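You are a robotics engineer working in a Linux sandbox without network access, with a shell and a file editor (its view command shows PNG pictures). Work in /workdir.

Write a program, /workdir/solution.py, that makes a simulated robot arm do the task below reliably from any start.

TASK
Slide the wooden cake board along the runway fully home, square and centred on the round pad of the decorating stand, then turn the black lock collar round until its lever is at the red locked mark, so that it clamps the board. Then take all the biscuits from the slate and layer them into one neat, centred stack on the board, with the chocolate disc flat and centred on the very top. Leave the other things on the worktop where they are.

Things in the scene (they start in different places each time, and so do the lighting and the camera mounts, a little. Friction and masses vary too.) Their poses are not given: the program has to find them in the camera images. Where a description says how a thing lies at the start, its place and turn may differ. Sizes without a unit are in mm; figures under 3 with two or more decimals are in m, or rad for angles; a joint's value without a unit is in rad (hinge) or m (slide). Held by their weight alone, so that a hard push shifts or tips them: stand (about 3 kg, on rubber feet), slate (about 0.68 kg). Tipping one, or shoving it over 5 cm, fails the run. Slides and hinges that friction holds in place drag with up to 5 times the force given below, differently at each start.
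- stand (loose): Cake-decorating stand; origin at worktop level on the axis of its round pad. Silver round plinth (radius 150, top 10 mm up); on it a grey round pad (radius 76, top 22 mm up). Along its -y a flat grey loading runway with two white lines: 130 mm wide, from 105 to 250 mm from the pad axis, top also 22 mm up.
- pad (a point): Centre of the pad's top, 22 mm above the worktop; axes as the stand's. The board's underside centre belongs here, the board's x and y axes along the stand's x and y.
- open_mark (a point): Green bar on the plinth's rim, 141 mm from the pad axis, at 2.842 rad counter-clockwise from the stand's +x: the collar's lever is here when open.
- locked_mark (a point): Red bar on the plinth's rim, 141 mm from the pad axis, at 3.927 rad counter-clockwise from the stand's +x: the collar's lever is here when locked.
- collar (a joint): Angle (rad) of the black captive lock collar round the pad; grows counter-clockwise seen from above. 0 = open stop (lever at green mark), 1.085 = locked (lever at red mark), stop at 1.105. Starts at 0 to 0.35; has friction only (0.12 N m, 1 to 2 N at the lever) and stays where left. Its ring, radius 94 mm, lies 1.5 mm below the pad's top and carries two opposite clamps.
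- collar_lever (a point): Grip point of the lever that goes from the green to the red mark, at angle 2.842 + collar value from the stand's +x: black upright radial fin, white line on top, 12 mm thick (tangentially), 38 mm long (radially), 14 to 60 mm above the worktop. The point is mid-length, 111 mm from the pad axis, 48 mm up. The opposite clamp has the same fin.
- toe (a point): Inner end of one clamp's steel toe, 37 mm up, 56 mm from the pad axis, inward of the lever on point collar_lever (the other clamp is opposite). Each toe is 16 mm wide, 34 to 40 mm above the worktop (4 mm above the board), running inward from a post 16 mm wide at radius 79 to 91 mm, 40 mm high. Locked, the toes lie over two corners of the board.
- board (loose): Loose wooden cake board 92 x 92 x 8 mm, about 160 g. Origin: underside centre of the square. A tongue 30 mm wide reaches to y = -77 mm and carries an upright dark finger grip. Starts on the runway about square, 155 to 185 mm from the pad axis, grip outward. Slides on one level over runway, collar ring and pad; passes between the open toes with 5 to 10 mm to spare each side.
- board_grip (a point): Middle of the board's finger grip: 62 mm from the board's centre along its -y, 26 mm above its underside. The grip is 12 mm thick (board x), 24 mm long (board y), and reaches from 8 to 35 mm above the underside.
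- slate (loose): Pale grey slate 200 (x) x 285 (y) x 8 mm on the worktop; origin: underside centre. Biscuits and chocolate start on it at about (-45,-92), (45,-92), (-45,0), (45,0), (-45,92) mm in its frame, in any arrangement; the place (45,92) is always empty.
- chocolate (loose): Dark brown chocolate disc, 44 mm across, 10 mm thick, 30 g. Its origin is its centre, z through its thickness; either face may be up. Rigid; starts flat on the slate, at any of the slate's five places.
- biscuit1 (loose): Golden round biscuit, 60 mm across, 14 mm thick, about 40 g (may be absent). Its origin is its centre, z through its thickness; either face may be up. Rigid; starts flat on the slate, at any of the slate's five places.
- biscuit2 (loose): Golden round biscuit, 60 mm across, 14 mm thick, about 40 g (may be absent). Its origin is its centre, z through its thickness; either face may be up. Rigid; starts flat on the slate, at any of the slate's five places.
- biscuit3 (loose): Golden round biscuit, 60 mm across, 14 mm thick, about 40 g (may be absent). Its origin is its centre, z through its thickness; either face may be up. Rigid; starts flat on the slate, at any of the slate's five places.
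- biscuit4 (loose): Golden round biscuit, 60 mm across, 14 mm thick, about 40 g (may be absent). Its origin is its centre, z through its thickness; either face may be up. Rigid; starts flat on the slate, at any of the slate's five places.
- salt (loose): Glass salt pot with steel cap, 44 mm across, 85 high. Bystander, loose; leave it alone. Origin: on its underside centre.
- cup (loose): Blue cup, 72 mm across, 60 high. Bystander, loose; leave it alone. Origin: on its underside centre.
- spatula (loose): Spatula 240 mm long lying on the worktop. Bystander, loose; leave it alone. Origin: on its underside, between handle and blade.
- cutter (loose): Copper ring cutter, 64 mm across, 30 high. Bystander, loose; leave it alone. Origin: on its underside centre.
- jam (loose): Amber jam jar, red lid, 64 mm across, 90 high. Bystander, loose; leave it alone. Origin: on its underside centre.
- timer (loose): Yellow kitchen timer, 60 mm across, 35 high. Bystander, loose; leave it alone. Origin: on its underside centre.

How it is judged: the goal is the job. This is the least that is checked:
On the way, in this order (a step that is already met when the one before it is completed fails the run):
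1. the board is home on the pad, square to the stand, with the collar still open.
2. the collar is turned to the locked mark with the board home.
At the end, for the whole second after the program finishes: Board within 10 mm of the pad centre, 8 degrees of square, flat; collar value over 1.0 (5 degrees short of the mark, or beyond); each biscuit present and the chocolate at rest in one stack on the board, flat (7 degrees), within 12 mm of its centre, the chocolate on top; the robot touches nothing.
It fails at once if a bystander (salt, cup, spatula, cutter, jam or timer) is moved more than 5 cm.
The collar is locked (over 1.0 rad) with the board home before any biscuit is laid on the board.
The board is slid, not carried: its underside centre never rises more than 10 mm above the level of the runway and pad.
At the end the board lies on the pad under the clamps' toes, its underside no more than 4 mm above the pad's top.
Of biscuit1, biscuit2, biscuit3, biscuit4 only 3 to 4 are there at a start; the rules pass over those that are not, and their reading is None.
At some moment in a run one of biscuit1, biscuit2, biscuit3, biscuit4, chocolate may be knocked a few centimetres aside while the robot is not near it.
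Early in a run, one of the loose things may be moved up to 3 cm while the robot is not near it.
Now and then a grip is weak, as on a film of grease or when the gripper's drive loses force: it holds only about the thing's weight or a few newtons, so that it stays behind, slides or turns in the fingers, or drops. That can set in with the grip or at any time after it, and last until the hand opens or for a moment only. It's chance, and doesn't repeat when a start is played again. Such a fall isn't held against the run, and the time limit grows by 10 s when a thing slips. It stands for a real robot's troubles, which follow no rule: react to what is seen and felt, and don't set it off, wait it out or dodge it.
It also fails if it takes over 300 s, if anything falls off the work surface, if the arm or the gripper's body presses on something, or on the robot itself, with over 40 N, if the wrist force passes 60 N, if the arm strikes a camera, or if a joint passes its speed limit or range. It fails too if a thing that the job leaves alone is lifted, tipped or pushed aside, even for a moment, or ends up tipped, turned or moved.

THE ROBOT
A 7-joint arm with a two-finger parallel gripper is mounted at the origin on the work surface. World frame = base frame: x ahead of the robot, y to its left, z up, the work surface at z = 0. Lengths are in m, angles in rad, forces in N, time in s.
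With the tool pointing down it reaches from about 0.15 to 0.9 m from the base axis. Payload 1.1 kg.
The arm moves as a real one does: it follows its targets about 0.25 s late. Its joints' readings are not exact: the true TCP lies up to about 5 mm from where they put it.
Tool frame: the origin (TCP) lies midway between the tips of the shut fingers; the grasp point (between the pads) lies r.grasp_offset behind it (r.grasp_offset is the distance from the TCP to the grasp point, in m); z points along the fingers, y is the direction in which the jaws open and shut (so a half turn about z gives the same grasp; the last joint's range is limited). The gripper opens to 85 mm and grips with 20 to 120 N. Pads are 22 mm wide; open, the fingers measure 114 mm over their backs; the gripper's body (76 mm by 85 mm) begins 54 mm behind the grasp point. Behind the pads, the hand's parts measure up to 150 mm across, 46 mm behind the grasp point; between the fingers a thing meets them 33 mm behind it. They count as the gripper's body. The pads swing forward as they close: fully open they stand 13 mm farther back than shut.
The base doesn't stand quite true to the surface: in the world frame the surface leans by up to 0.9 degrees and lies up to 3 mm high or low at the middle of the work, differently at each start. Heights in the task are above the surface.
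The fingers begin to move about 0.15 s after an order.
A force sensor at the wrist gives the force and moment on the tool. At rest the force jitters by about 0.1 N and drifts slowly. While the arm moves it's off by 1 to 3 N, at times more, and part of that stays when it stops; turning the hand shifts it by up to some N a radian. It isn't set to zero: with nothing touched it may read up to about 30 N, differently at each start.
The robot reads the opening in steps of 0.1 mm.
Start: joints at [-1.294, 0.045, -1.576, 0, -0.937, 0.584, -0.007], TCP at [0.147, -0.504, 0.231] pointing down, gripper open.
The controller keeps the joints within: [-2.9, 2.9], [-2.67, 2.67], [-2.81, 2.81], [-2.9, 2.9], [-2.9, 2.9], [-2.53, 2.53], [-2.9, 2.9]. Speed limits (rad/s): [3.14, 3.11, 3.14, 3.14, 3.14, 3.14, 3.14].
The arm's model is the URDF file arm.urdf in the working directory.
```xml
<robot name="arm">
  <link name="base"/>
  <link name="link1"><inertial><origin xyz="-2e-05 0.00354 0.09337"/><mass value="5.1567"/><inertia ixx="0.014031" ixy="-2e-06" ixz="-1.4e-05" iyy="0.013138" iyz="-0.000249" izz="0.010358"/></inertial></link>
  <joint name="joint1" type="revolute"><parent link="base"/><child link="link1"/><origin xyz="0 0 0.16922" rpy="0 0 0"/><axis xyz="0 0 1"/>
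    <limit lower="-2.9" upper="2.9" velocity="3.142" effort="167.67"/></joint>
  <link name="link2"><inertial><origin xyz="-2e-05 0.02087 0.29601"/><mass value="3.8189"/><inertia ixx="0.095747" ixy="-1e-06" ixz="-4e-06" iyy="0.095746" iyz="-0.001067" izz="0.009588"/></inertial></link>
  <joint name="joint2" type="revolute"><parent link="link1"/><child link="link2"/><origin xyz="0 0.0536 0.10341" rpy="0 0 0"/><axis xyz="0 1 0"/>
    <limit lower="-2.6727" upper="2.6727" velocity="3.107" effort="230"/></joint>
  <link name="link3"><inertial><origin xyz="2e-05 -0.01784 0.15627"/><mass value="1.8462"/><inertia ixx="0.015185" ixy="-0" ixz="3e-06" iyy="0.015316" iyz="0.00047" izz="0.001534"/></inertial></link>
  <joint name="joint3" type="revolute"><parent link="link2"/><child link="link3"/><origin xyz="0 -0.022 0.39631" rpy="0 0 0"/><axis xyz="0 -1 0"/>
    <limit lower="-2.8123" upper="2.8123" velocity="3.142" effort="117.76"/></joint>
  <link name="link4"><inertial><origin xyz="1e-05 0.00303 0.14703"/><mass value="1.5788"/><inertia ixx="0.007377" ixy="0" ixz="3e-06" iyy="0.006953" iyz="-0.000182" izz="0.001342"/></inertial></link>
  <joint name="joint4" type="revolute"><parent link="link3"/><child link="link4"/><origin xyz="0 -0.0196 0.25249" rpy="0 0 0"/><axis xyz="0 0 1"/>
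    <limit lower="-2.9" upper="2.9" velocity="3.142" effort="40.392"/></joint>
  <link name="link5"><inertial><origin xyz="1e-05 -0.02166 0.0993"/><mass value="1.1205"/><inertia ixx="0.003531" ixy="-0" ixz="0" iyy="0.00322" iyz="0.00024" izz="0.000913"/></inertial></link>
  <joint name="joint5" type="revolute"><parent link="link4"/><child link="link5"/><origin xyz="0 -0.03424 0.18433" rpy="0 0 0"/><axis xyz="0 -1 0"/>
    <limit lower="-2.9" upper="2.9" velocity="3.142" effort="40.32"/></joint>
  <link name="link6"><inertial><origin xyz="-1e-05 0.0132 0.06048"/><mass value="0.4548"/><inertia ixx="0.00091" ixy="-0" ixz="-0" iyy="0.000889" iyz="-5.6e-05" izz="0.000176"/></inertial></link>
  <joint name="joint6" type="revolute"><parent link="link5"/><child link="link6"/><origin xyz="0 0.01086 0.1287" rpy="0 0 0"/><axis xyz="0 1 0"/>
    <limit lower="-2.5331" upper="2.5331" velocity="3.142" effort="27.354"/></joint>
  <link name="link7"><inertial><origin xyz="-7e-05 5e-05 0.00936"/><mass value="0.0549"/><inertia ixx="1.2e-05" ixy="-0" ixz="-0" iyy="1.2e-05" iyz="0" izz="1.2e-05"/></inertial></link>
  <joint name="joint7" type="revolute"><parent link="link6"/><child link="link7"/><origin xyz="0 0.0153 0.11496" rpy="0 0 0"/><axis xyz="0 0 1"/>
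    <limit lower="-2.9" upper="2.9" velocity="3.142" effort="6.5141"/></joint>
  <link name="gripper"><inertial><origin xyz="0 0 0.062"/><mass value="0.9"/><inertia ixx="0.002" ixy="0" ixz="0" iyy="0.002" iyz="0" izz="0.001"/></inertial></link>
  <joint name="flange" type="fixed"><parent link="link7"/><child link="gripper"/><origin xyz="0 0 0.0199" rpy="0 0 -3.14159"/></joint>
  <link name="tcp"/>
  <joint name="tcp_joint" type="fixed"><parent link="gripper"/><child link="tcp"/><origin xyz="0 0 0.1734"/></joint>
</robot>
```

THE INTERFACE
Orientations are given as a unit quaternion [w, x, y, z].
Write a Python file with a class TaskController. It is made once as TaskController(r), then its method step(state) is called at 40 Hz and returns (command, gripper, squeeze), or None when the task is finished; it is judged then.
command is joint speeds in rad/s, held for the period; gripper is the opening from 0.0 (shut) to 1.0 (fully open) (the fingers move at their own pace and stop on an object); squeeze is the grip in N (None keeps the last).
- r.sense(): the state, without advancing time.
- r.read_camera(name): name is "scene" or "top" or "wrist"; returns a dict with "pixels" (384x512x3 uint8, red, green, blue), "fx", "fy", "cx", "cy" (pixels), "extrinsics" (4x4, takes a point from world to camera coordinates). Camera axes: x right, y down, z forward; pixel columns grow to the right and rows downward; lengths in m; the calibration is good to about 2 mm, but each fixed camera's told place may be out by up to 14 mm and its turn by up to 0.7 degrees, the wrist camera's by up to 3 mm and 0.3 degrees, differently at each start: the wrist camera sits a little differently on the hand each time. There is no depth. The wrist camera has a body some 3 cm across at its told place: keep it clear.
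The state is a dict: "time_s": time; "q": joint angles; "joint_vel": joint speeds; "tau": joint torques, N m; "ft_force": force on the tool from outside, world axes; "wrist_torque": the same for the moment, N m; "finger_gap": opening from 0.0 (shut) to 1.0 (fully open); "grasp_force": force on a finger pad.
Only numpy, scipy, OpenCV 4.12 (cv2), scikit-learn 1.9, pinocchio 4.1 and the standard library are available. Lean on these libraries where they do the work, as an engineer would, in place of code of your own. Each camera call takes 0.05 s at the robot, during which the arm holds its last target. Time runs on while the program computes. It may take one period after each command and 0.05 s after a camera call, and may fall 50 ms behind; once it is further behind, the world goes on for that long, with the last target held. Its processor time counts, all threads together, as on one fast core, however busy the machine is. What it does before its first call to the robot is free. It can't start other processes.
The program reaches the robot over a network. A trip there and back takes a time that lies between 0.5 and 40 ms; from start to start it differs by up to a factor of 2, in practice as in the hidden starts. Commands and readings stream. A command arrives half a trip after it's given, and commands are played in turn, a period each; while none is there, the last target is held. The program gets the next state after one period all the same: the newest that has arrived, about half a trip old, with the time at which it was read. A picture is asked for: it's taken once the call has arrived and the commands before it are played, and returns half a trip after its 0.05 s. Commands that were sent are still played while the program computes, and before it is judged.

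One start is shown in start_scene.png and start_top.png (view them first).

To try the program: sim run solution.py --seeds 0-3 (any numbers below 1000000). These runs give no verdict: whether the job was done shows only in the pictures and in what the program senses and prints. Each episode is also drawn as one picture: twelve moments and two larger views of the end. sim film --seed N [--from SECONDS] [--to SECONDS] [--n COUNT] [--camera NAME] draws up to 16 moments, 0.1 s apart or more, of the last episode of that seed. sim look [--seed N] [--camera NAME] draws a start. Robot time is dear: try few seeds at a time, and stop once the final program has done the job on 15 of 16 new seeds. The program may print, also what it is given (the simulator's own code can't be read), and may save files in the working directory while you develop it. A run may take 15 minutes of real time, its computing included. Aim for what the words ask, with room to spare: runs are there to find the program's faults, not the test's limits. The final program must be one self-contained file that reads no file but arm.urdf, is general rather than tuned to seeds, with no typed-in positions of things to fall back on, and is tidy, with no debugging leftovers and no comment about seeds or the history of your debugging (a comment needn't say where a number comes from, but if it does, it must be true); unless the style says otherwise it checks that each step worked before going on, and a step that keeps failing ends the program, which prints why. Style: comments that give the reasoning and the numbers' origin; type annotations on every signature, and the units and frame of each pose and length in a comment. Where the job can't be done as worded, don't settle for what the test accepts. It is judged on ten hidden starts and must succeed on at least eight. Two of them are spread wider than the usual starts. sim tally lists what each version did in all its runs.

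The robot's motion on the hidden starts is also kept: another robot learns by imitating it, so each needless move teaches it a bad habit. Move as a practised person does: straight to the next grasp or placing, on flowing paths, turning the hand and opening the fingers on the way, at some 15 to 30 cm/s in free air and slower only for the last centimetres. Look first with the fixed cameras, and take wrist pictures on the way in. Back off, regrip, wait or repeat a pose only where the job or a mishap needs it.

View /workdir/start_scene.png

View /workdir/start_top.png

```bash
cd /workdir; ls -la; sim --help; sim run --help; sim look --help; sim film --help; nproc; python3 -V
```

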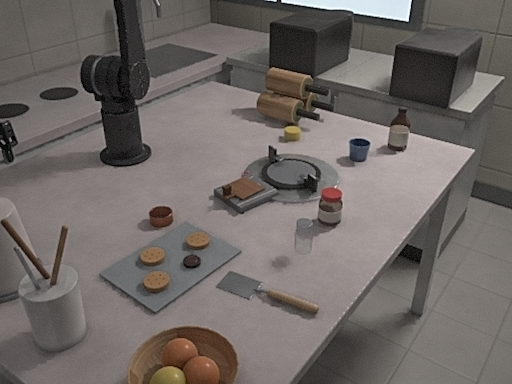

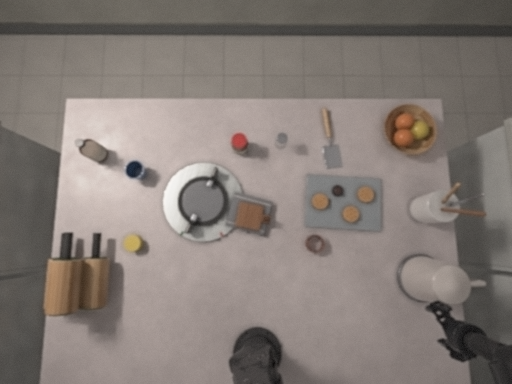

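```text
total 524
drwxr-xr-x  3 agent agent   4096 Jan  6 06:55 .
drwxr-xr-x 23 root  root    4096 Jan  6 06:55 ..
-rw-r--r--  1 agent agent   3468 Jan  1  1970 arm.urdf
drwxr-xr-x  2 agent agent   4096 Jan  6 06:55 pics
-rw-r--r--  1 agent agent 286565 Jan  1  1970 start_scene.png
-rw-r--r--  1 agent agent 232380 Jan  1  1970 start_top.png
usage: sim [-h] {run,look,film,tally} ...

positional arguments:
  {run,look,film,tally}

options:
  -h, --help            show this help message and exit
usage: sim run [-h] [--seeds SEEDS] [--film] program

positional arguments:
  program

options:
  -h, --help     show this help message and exit
  --seeds SEEDS
  --film
usage: sim look [-h] [--seed SEED] [--camera CAMERA]

options:
  -h, --help       show this help message and exit
  --seed SEED
  --camera CAMERA
usage: sim film [-h] [--seed SEED] [--from START] [--to STOP] [--n N]
                [--camera CAMERA]

options:
  -h, --help       show this help message and exit
  --seed SEED
  --from START
  --to STOP
  --n N
  --camera CAMERA
4
Python 3.13.15
```

```bash
cd /workdir; ls pics; for s in 0 1 2 3 4 5; do sim look --seed $s --camera top; done; sim look --seed 0 --camera wrist; sim look --seed 0; sim tally; ls pics; python3 -c "import matplotlib; print(matplotlib.__version__)"; pip list 2>/dev/null
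```

```text
picture: /workdir/pics/look_1.png
picture: /workdir/pics/look_2.png
picture: /workdir/pics/look_3.png
picture: /workdir/pics/look_4.png
picture: /workdir/pics/look_5.png
picture: /workdir/pics/look_6.png
picture: /workdir/pics/look_7.png
picture: /workdir/pics/look_8.png
no runs yet
look_1.png
look_2.png
look_3.png
look_4.png
look_5.png
look_6.png
look_7.png
look_8.png
Traceback (most recent call last):
  File "<string>", line 1, in <module>
    import matplotlib; print(matplotlib.__version__)
    ^^^^^^^^^^^^^^^^^
ModuleNotFoundError: No module named 'matplotlib'
```

```bash
cd /workdir; python3 -c "
import cv2,numpy as np
im=[cv2.imread(f'pics/look_{i}.png') for i in range(1,9)]
print([i.shape for i in im])
cv2.imwrite('m.png',np.vstack([np.hstack(im[0:3]),np.hstack(im[3:6]),np.hstack(im[6:8]+[im[0]*0])]))"
```

View /workdir/m.png

```text
[(384, 512, 3), (384, 512, 3), (384, 512, 3), (384, 512, 3), (384, 512, 3), (384, 512, 3), (384, 512, 3), (384, 512, 3)]
```

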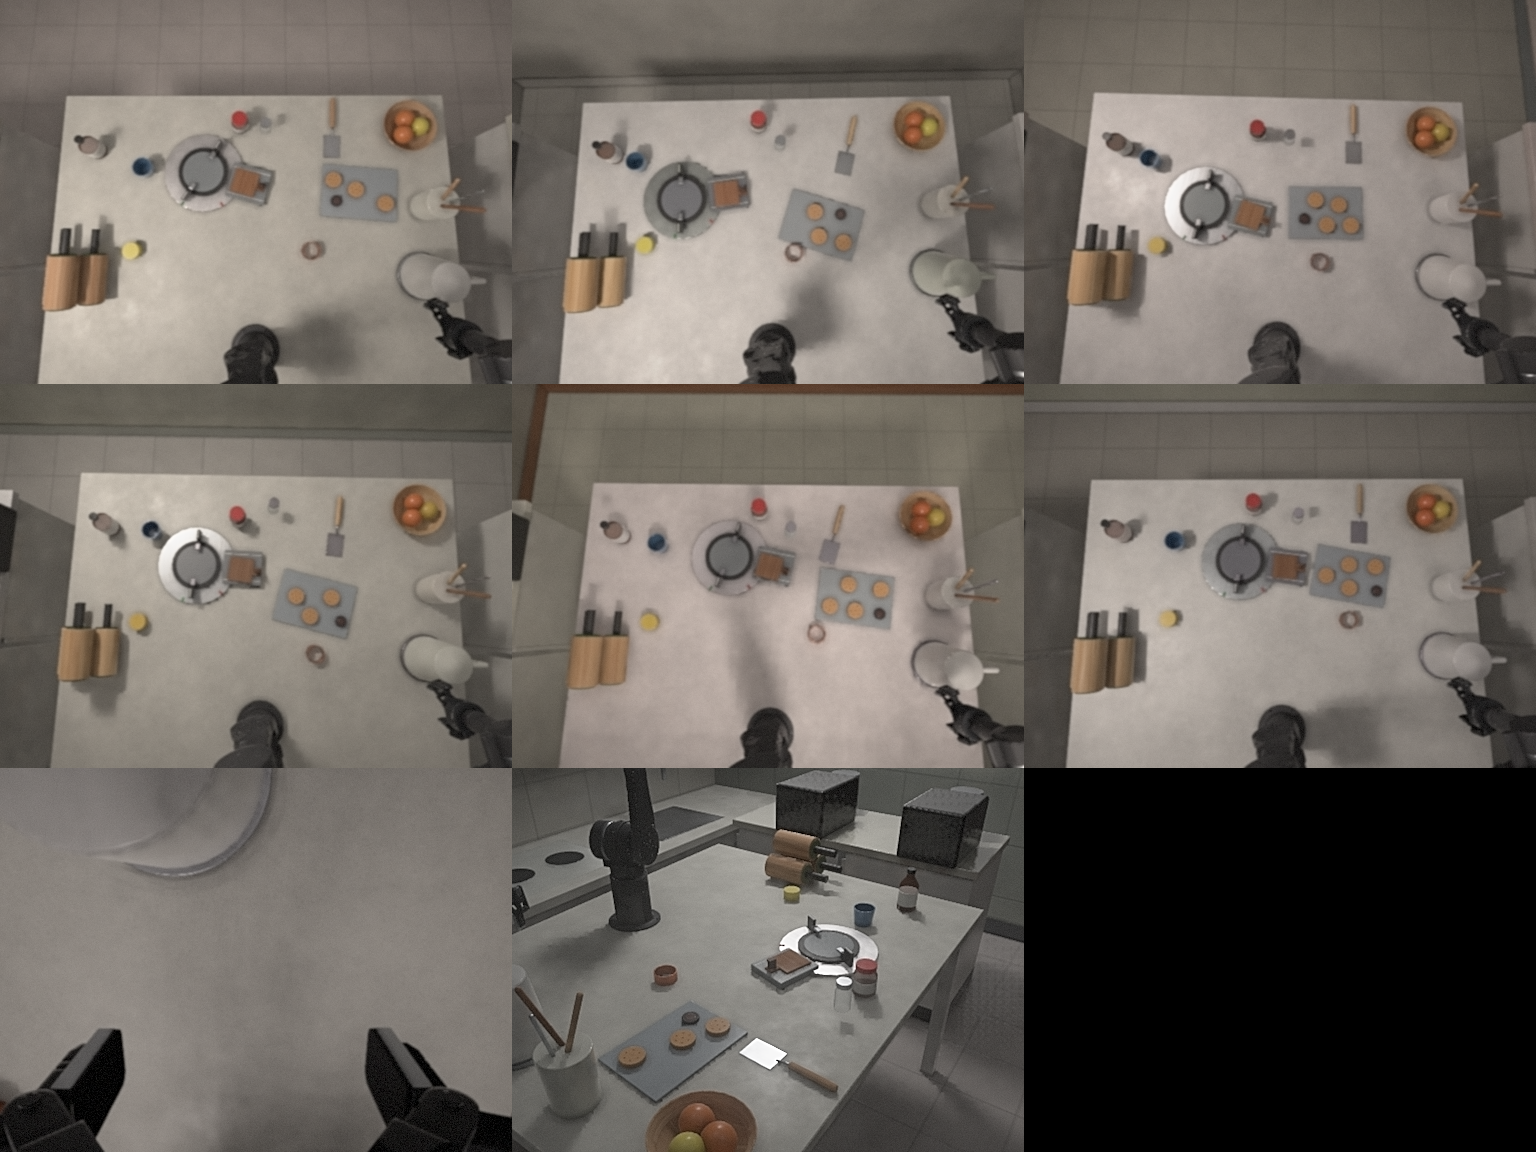

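```bash
cd /workdir; mkdir -p dev data; cat > dev/probe0.py <<'E'
import numpy as np, pickle, time
class TaskController:
    def __init__(s,r):
        s.r=r; print([a for a in dir(r) if not a.startswith('_')], r.grasp_offset)
        st=r.sense(); print(st)
        d={n:r.read_camera(n) for n in('top','scene','wrist')}
        d['st']=st
        pickle.dump(d,open('data/p0.pkl','wb'))
        for n in('top','scene','wrist'): print(n,{k:v for k,v in d[n].items() if k!='pixels'})
    def step(s,st): return None
E
sim run dev/probe0.py --seeds 0; cat > dev/k.py <<'E'
import pinocchio as pin, numpy as np, pickle
np.set_printoptions(precision=4,suppress=True)
m=pin.buildModelFromUrdf('arm.urdf');D=m.createData()
d=pickle.load(open('data/p0.pkl','rb'))
q=np.array(d['st']['q']);pin.framesForwardKinematics(m,D,q)
T=D.oMf[m.getFrameId('tcp')].homogeneous;print(T)
for i in range(1,8):print(i,D.oMi[i].translation)
print(np.linalg.inv(T)@np.linalg.inv(d['wrist']['extrinsics']))
for n in('top','scene'):print(np.linalg.inv(d[n]['extrinsics']))
E
python3 dev/k.py
```

```text
seed 0: ran (1.46 s)
  peaks (forces smoothed over 0.04 s; joint_speed as a share of its limit): {'wrist_N': 0.06, 'joint_speed': 0.0}
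  printed:
    ['IKError', 'grasp_offset', 'read_camera', 'sense'] 0.0187
    {'time_s': 0.0, 'q': array([-1.29451526e+00,  4.51890600e-02, -1.57648707e+00,  8.34330922e-05,
           -9.36935478e-01,  5.84357109e-01, -7.46787888e-03]), 'joint_vel': array([-9.12686646e-04, -3.88071943e-04, -1.00771818e-03,  5.14723849e-05,
            1.05715571e-03,  1.75342458e-03,  3.27542762e-04]), 'tau': array([-8.67858874e-02, -2.93141339e+01,  2.68656781e+01, -6.89994322e-01,
            1.55242205e+00, -6.87882842e-03,  1.93466241e-02]), 'ft_force': array([  4.52212393,   8.82070616, -14.78292308]), 'wrist_torque': array([ 0.29323366, -0.0132627 ,  0.0797065 ]), 'grasp_force': 0.0, 'finger_gap': 0.9995901639344263}
    top {'fx': 316.5340439058043, 'fy': 316.5340439058043, 'cx': 258.15162923945104, 'cy': 189.4888048242461, 'extrinsics': array([[-0.01300064, -0.99989014, -0.00712001, -0.00539442],
           [-0.9875535 ,  0.0139558 , -0.1566631 ,  0.56932648],
           [ 0.15674526,  0.00499467, -0.98762644,  1.11734745],
           [ 0.        ,  0.        ,  0.        ,  1.        ]])}
    scene {'fx': 522.1486671407195, 'fy': 522.1486671407195, 'cx': 258.0972150489451, 'cy': 187.90992162598707, 'extrinsics': array([[ 0.82900598,  0.55921309,  0.0054592 , -0.45881494],
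           [ 0.28800716, -0.41854805, -0.86131841, -0.09537946],
           [-0.4793756 ,  0.7156104 , -0.50803621,  1.77088141],
           [ 0.        ,  0.        ,  0.        ,  1.        ]])}
    wrist {'fx': 407.4109606952592, 'fy': 407.4109606952592, 'cx': 254.8805385620374, 'cy': 185.68159870661597, 'extrinsics': array([[-9.59962303e-01, -2.80129072e-01, -2.80898599e-04,
            -4.31734363e-03],
           [-2.68688926e-01,  9.20473993e-01,  2.83784936e-01,
             4.67278973e-01],
           [-7.92378509e-02,  2.72498315e-01, -9.58887914e-01,
             5.27291952e-01],
           [ 0.00000000e+00,  0.00000000e+00,  0.00000000e+00,
             1.00000000e+00]])}
1 run
[[ 0.2799 -0.96   -0.0003  0.1469]
 [-0.96   -0.28    0.0013 -0.5036]
 [-0.0014 -0.0001 -1.      0.2306]
 [ 0.      0.      0.      1.    ]]
1 [0.     0.     0.1692]
2 [0.0516 0.0146 0.2726]
3 [ 0.0353 -0.0086  0.6685]
4 [ 0.0852 -0.2566  0.6557]
5 [ 0.1025 -0.443   0.6463]
6 [ 0.1323 -0.5082  0.5389]
7 [ 0.147  -0.5039  0.4239]
[[ 0.0002 -0.9593 -0.2825  0.0729]
 [ 1.      0.0002 -0.0001  0.0043]
 [ 0.0002 -0.2825  0.9593 -0.1425]
 [ 0.      0.      0.      1.    ]]
[[-0.013  -0.9876  0.1567  0.387 ]
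 [-0.9999  0.014   0.005  -0.0189]
 [-0.0071 -0.1567 -0.9876  1.1927]
 [ 0.      0.      0.      1.    ]]
[[ 0.829   0.288  -0.4794  1.2567]
 [ 0.5592 -0.4185  0.7156 -1.0506]
 [ 0.0055 -0.8613 -0.508   0.82  ]
 [ 0.      0.      0.      1.    ]]
```

```bash
cd /workdir; python3 -c "
import cv2,numpy as np
im=[cv2.imread(f'pics/look_{i}.png') for i in range(1,7)]
im=[cv2.resize(i[110:270,120:410],None,fx=3.2,fy=3.2,interpolation=cv2.INTER_CUBIC) for i in im]
cv2.imwrite('m.png',np.vstack([np.hstack(im[0:2]),np.hstack(im[2:4]),np.hstack(im[4:6])]))"
```

View /workdir/m.png

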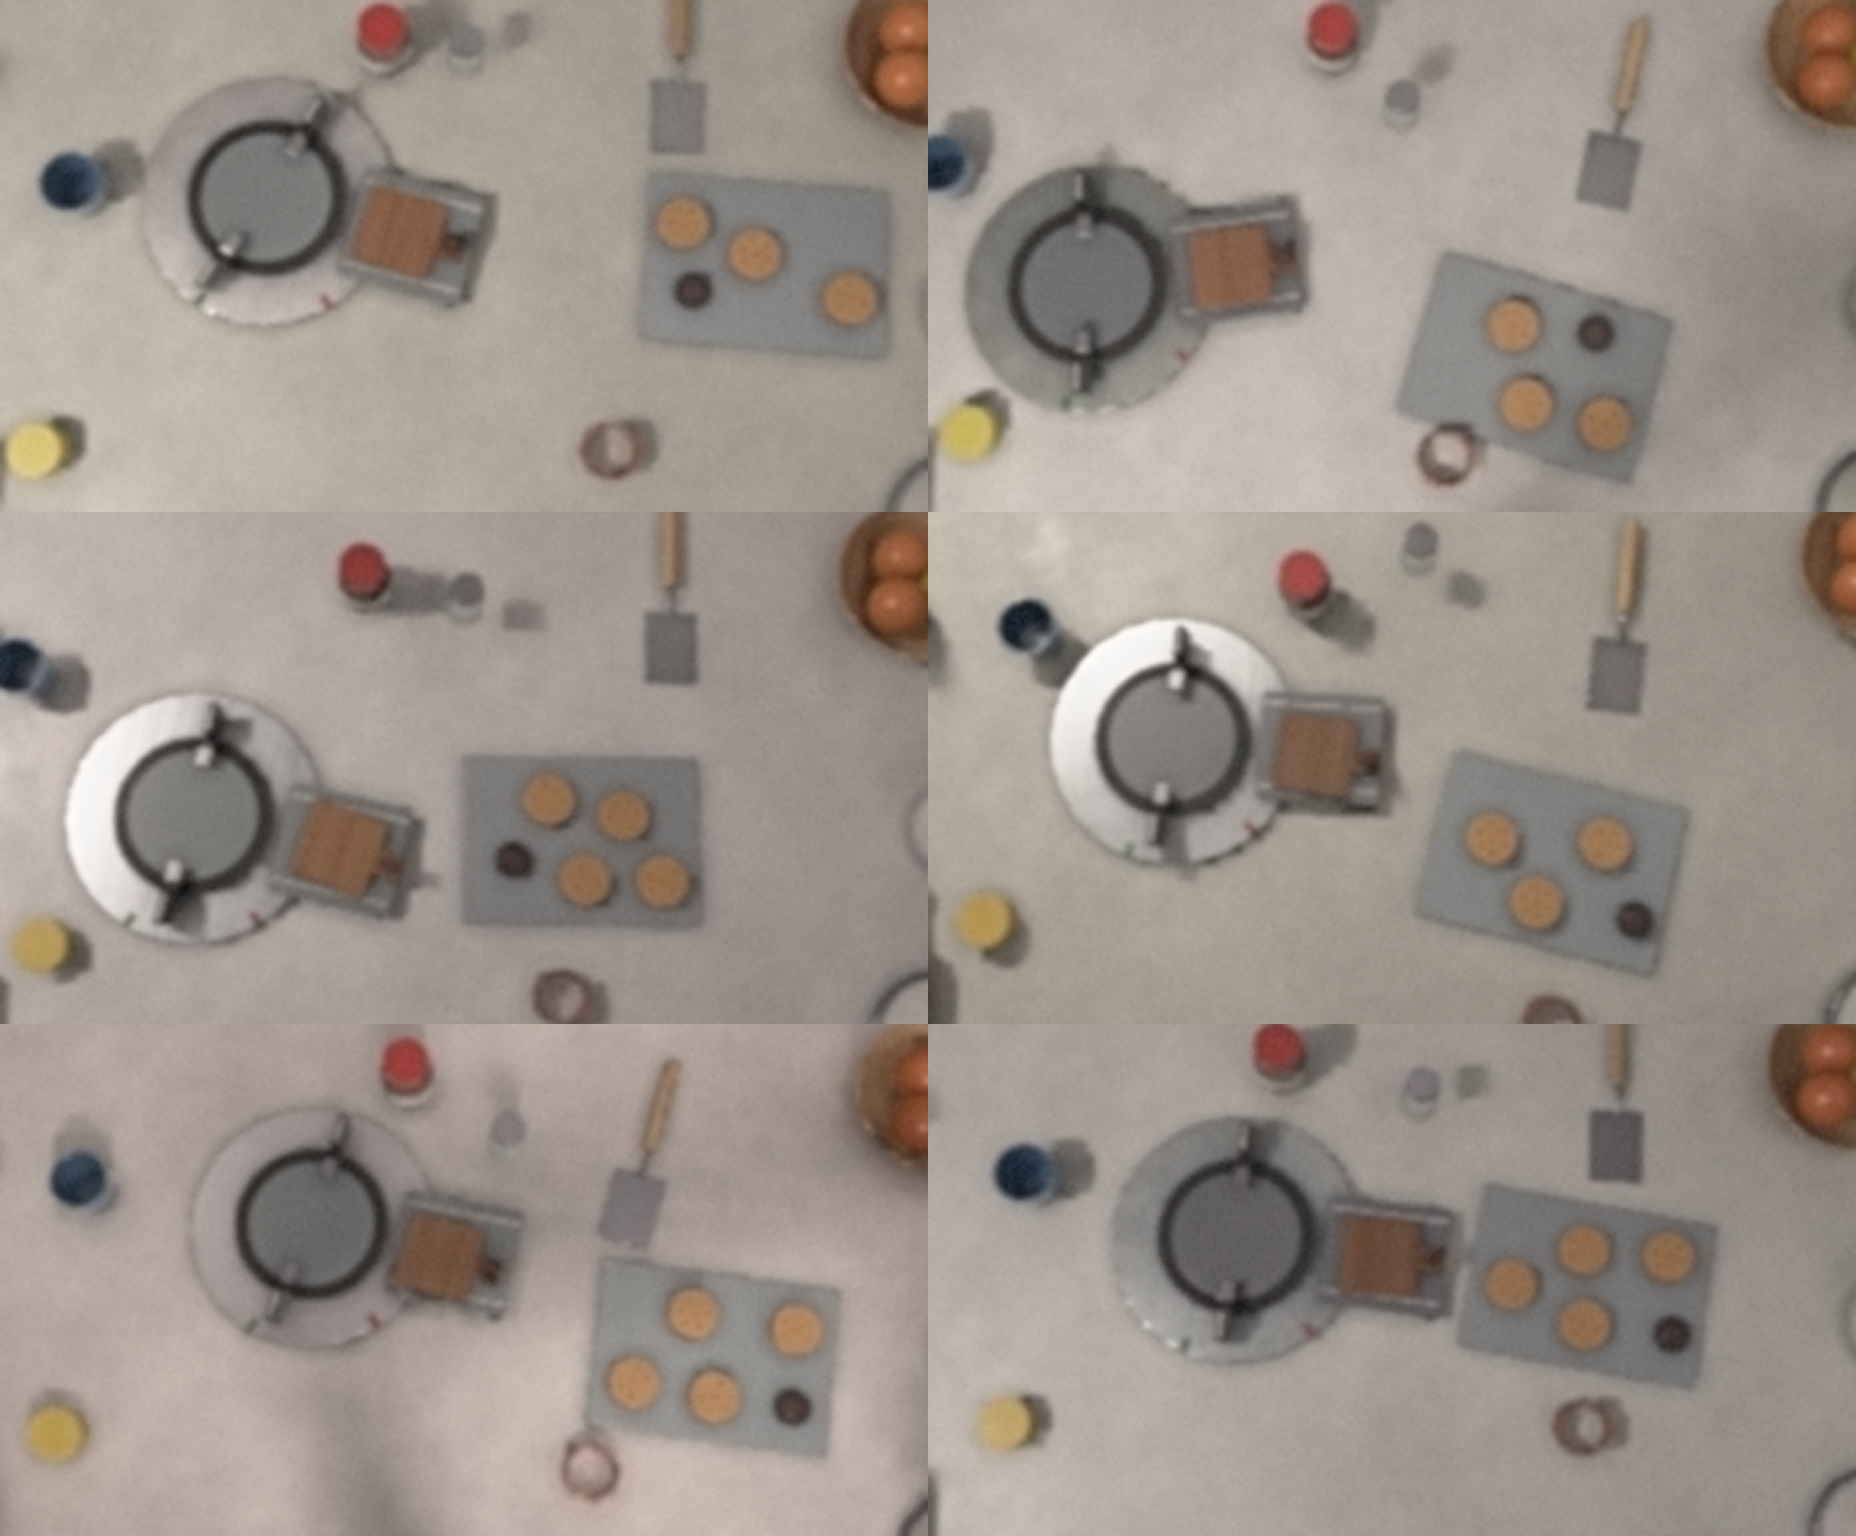

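```bash
cd /workdir; cat > dev/core.py <<'E'
import numpy as np, cv2, pinocchio as pin
DT=0.025
class Arm:
    def __init__(s,q):
        s.m=pin.buildModelFromUrdf('arm.urdf'); s.d=s.m.createData(); s.f=s.m.getFrameId('tcp')
        s.q=np.array(q,float); s.base=s.pose(s.q); s.moves=[]; s.t=0
    def fk(s,q):
        pin.framesForwardKinematics(s.m,s.d,q); return s.d.oMf[s.f].homogeneous.copy()
    def pose(s,q):
        T=s.fk(q); return np.r_[T[:3,3],np.arctan2(T[1,0],T[0,0])]
    @property
    def goal(s): return s.base+sum((m[0] for m in s.moves),np.zeros(4))
    def add(s,delta,T,delay=0): s.moves.append((np.array(delta,float),s.t+delay,T))
    def ref(s):
        p=s.base.copy()
        for d,t0,T in s.moves:
            u=np.clip((s.t-t0)/T,0,1); p+=d*u**3*(10-15*u+6*u*u)
        return p
    def busy(s): return any(s.t<t0+T for d,t0,T in s.moves)
    def tick(s):
        s.t+=DT; p=s.ref(); q=s.q.copy()
        c,n=np.cos(p[3]),np.sin(p[3]); R=np.array([[c,n,0],[n,-c,0],[0,0,-1.]])
        for i in range(2):
            T=s.fk(q); e=np.r_[p[:3]-T[:3,3],pin.log3(R@T[:3,:3].T)]
            J=pin.computeFrameJacobian(s.m,s.d,q,s.f,pin.LOCAL_WORLD_ALIGNED)
            J=np.delete(J,3,1); dq=np.linalg.lstsq(J,e,rcond=None)[0]; q+=np.insert(dq,3,0)
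        v=(q-s.q)/DT; s.q=q; return v
def project(cam,P):
    E=cam['extrinsics']; c=P@E[:3,:3].T+E[:3,3]
    return np.stack([cam['fx']*c[...,0]/c[...,2]+cam['cx'],cam['fy']*c[...,1]/c[...,2]+cam['cy']],-1)
def rect(cam,z,x0,y0,res,nx,ny):
    K=np.array([[cam['fx'],0,cam['cx']],[0,cam['fy'],cam['cy']],[0,0,1]])
    H=K@cam['extrinsics'][:3]@np.array([[res,0,x0],[0,res,y0],[0,0,z],[0,0,1]])
    return cv2.warpPerspective(cam['pixels'],H,(nx,ny),flags=cv2.INTER_LINEAR|cv2.WARP_INVERSE_MAP,borderMode=cv2.BORDER_REPLICATE)
def coarse(cam):
    res=.003;x0,y0=.1,-.7
    im=rect(cam,.022,x0,y0,res,270,467).astype(np.float32)+4
    L=np.log(im.mean(2)); W=np.log(im[...,0]/im[...,2])
    yy,xx=np.mgrid[-40:41,-40:41]*res; r=np.hypot(xx,yy)
    def ann(a,b,I):
        k=((r>=a)&(r<b)).astype(np.float32); return cv2.filter2D(I,-1,k/k.sum())
    sc=np.minimum(ann(.06,.072,L),ann(.1,.112,L))-ann(.08,.09,L)
    j,i=np.unravel_index(sc.argmax(),sc.shape); pad=np.array([x0+i*res,y0+j*res])
    Y,X=np.mgrid[:467,:270]; X=x0+X*res;Y=y0+Y*res
    d=np.hypot(X-pad[0],Y-pad[1])
    b=cv2.blur(W,(29,29)); b[(d<.12)|(d>.22)]=-9
    j,i=np.unravel_index(b.argmax(),b.shape); board=np.array([x0+i*res,y0+j*res])
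    s2=ann(0,.026,W)-ann(.034,.042,W); s2[(X>.72)|(Y>0)|(Y<-.55)|(np.hypot(X-board[0],Y-board[1])<.1)]=0
    j,i=np.unravel_index(s2.argmax(),s2.shape); bis=np.array([x0+i*res,y0+j*res])
    return pad,board,bis,sc.max(),s2.max()
E
cat > dev/t1.py <<'E'
import sys;sys.path.insert(0,'dev')
from core import *
import pickle
d=pickle.load(open('data/p0.pkl','rb'))
for i in range(1,7):
    c=dict(d['top']);c['pixels']=cv2.imread(f'pics/look_{i}.png')[...,::-1].copy();print(coarse(c))
a=Arm(d['st']['q'])
np.set_printoptions(precision=2,suppress=True)
for g in ([.5,-.05,.2,-1.57],[.5,-.05,.03,-1.57],[.35,.2,.03,0],[.7,.2,.03,.8],[.3,-.3,.01,.8],[.75,-.4,.01,.8],[.2,0,.01,.8],[.5,-.05,.2,-1.57]):
    a.add(np.array(g)-a.goal,2);mv=0
    while a.busy(): mv=max(mv,abs(a.tick()).max())
    print(g,a.q,mv,a.pose(a.q))
E
python3 dev/t1.py
```

```text
(array([0.646, 0.194]), array([0.601, 0.035]), array([ 0.568, -0.376]), np.float32(0.6771536), np.float32(0.42156795))
(array([0.544, 0.32 ]), array([0.562, 0.149]), array([ 0.376, -0.274]), np.float32(0.5937319), np.float32(0.41412467))
(array([0.52 , 0.278]), array([0.481, 0.104]), array([ 0.436, -0.262]), np.float32(0.6347332), np.float32(0.43554157))
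(array([0.61 , 0.221]), array([0.589, 0.05 ]), array([ 0.478, -0.283]), np.float32(0.5287547), np.float32(0.42480463))
(array([0.643, 0.143]), array([ 0.601, -0.01 ]), array([ 0.508, -0.421]), np.float32(0.5750265), np.float32(0.42178267))
(array([0.628, 0.146]), array([ 0.601, -0.025]), array([ 0.595, -0.361]), np.float32(0.55585814), np.float32(0.4369737))
[0.5, -0.05, 0.2, -1.57] [ 12.23 508.26 486.27   0.   724.3  705.46  13.8 ] 52014.29190858774 [-0.11  0.04 -0.14 -1.57]
[0.5, -0.05, 0.03, -1.57] [  216.68  -553.87  -575.86     0.   -1151.22 -1170.07   218.25] 112892.92923674875 [ 0.45 -0.05 -0.27 -1.57]
[0.35, 0.2, 0.03, 0] [ 217.62 -632.27 -654.27    0.     69.36   50.51  217.62] 25925.49982607121 [-0.21 -0.24 -0.87  0.  ]
[0.7, 0.2, 0.03, 0.8] [  285.41  -415.54  -662.52     0.    -912.68 -1156.51   284.61] 31447.714264642545 [-0.05  0.02 -0.05  0.8 ]
[0.3, -0.3, 0.01, 0.8] [  479.91  -746.33 -1192.44     0.   -1979.34 -2422.3    479.11] 22799.67694608741 [-0.3   0.28  0.61  0.8 ]
[0.75, -0.4, 0.01, 0.8] [  426.99  -621.3  -1125.42     0.   -1545.95 -2046.93   426.19] 20375.633646214 [ 0.8  -0.21  0.28  0.8 ]
[0.2, 0, 0.01, 0.8] [  373.87 -1288.5   -506.25     0.    6569.28  7354.68   373.07] 320293.6720458507 [0.2  0.   0.01 0.8 ]
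[0.5, -0.05, 0.2, -1.57] [  342.81 -1447.82  -665.57     0.    6989.25  7774.64   344.38] 26743.106670789857 [ 0.08  0.03 -0.74 -1.57]
```

```bash
cd /workdir; python3 - <<'E'
s=open('dev/core.py').read()
s=s.replace("J=np.delete(J,3,1); dq=np.linalg.lstsq(J,e,rcond=None)[0]; q+=np.insert(dq,3,0)","J=np.vstack([J,[0,0,0,0,s.k0,1,0]]); e=np.r_[e,s.c0-q[5]-s.k0*q[4]]; q+=np.linalg.solve(J.T@J+1e-6*np.eye(7),J.T@e)")
s=s.replace("s.moves=[]; s.t=0","s.moves=[]; s.t=0; s.k0=0; s.c0=s.q[5]")
open('dev/core.py','w').write(s)
E
sed -i 's/\[.2,0,.01,.8\]/[.25,0,.01,.8],[.85,0.1,.15,0]/' dev/t1.py; python3 dev/t1.py | tail -9
cat > dev/probe1_body.py <<'E'
import pickle,time
class TaskController:
    def __init__(s,r):
        s.r=r; s.st=r.sense(); s.a=Arm(s.st['q']); s.g=s.run(); s.grip=1.; s.log=[]; s.pics=[]
    def step(s,st):
        s.st=st
        try: next(s.g)
        except StopIteration:
            pickle.dump((s.log,s.pics),open('data/p1_%d.pkl'%(time.time()*10%1e6),'wb')); return None
        v=s.a.tick(); s.log.append((st,s.a.q.copy(),s.a.ref(),s.grip)); return v,s.grip,30.
    def snap(s,tag,n='wrist'):
        c=s.r.read_camera(n); s.pics.append((tag,n,c,s.st,s.r.sense(),len(s.log))); return c
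    def go(s,g,T,every=0,tag='',settle=.5):
        s.a.add(np.array(g)-s.a.goal,T);k=0
        while s.a.busy():
            k+=1
            if every and k%every==0: s.snap(tag+'_mv')
            yield
        for i in range(int(settle/DT)): yield
        if tag: s.snap(tag)
    def run(s):
        s.snap('start'); s.snap('start','scene'); pad,b,bis,_,_=coarse(s.snap('start','top'))
        u=(pad-b)/np.linalg.norm(pad-b); ay=np.arctan2(u[1],u[0]); g=b-u*.062
        yield from s.go([*g,.16,ay-np.pi],3.2,30,'grip16')
        yield from s.go([*g,.09,ay-np.pi],.8,0,'grip9')
        lev=pad+.111*np.array([u[1],-u[0]])*-1
        yield from s.go([*lev,.15,ay-np.pi/2],1.6,20,'lev15')
        yield from s.go([*lev,.09,ay-np.pi/2],.8,0,'lev9')
        yield from s.go([*pad,.13,ay-np.pi/4],1.2,0,'pad13')
        s.grip=0.
        yield from s.go([*pad,.045,ay-np.pi/4],1.,0,'pad45')
        f0=s.st['ft_force'][2]
        for i in range(150):
            s.a.base[2]-=.012*DT
            yield
            if s.st['ft_force'][2]-f0>4: break
        for i in range(25): yield
        s.a.add([0,0,.11,0],.8)
        for i in range(20): yield
        s.grip=1.
        yield from s.go([*bis,.14,ay-np.pi/4],2.5,25,'bis14')
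        s.snap('end','top');s.snap('end','scene')
        yield from s.go([*bis,.06,ay-np.pi/4],.8,0,'bis6')
E
cat dev/core.py dev/probe1_body.py > dev/probe1.py
```

```text
[0.5, -0.05, 0.2, -1.57] [-0.11 -0.01 -1.7   0.   -0.86  0.58  1.46] 1.5302143061696327 [ 0.5  -0.05  0.2  -1.57]
[0.5, -0.05, 0.03, -1.57] [-0.11  0.14 -1.96 -0.   -0.46  0.58  1.46] 0.3792622186393313 [ 0.5  -0.05  0.03 -1.57]
[0.35, 0.2, 0.03, 0] [ 0.51 -0.11 -2.21 -0.   -0.46  0.58  0.51] 0.8928343033542685 [ 0.35  0.2   0.03 -0.  ]
[0.7, 0.2, 0.03, 0.8] [ 0.27  0.66 -1.24 -0.   -0.66  0.58 -0.53] 0.9610779906033631 [0.7  0.2  0.03 0.8 ]
[0.3, -0.3, 0.01, 0.8] [-0.79 -0.02 -2.19 -0.   -0.4   0.58 -1.59] 1.1563101239230456 [ 0.3  -0.3   0.01  0.8 ]
[0.75, -0.4, 0.01, 0.8] [-0.49  1.05 -0.62  0.   -0.89  0.58 -1.29] 1.4419116309004831 [ 0.75 -0.4   0.01  0.8 ]
[0.25, 0, 0.01, 0.8] [-0.02 -0.59 -2.58  0.   -0.57  0.58 -0.82] 1.8136738385645668 [ 0.25 -0.    0.01  0.8 ]
[0.85, 0.1, 0.15, 0] [ 0.11  1.15 -0.12  0.   -1.29  0.58  0.11] 49.0953568245142 [0.84 0.1  0.15 0.  ]
[0.5, -0.05, 0.2, -1.57] [-0.11 -0.01 -1.7   0.   -0.86  0.58  1.46] 17.774095461718435 [ 0.5  -0.05  0.2  -1.57]
```

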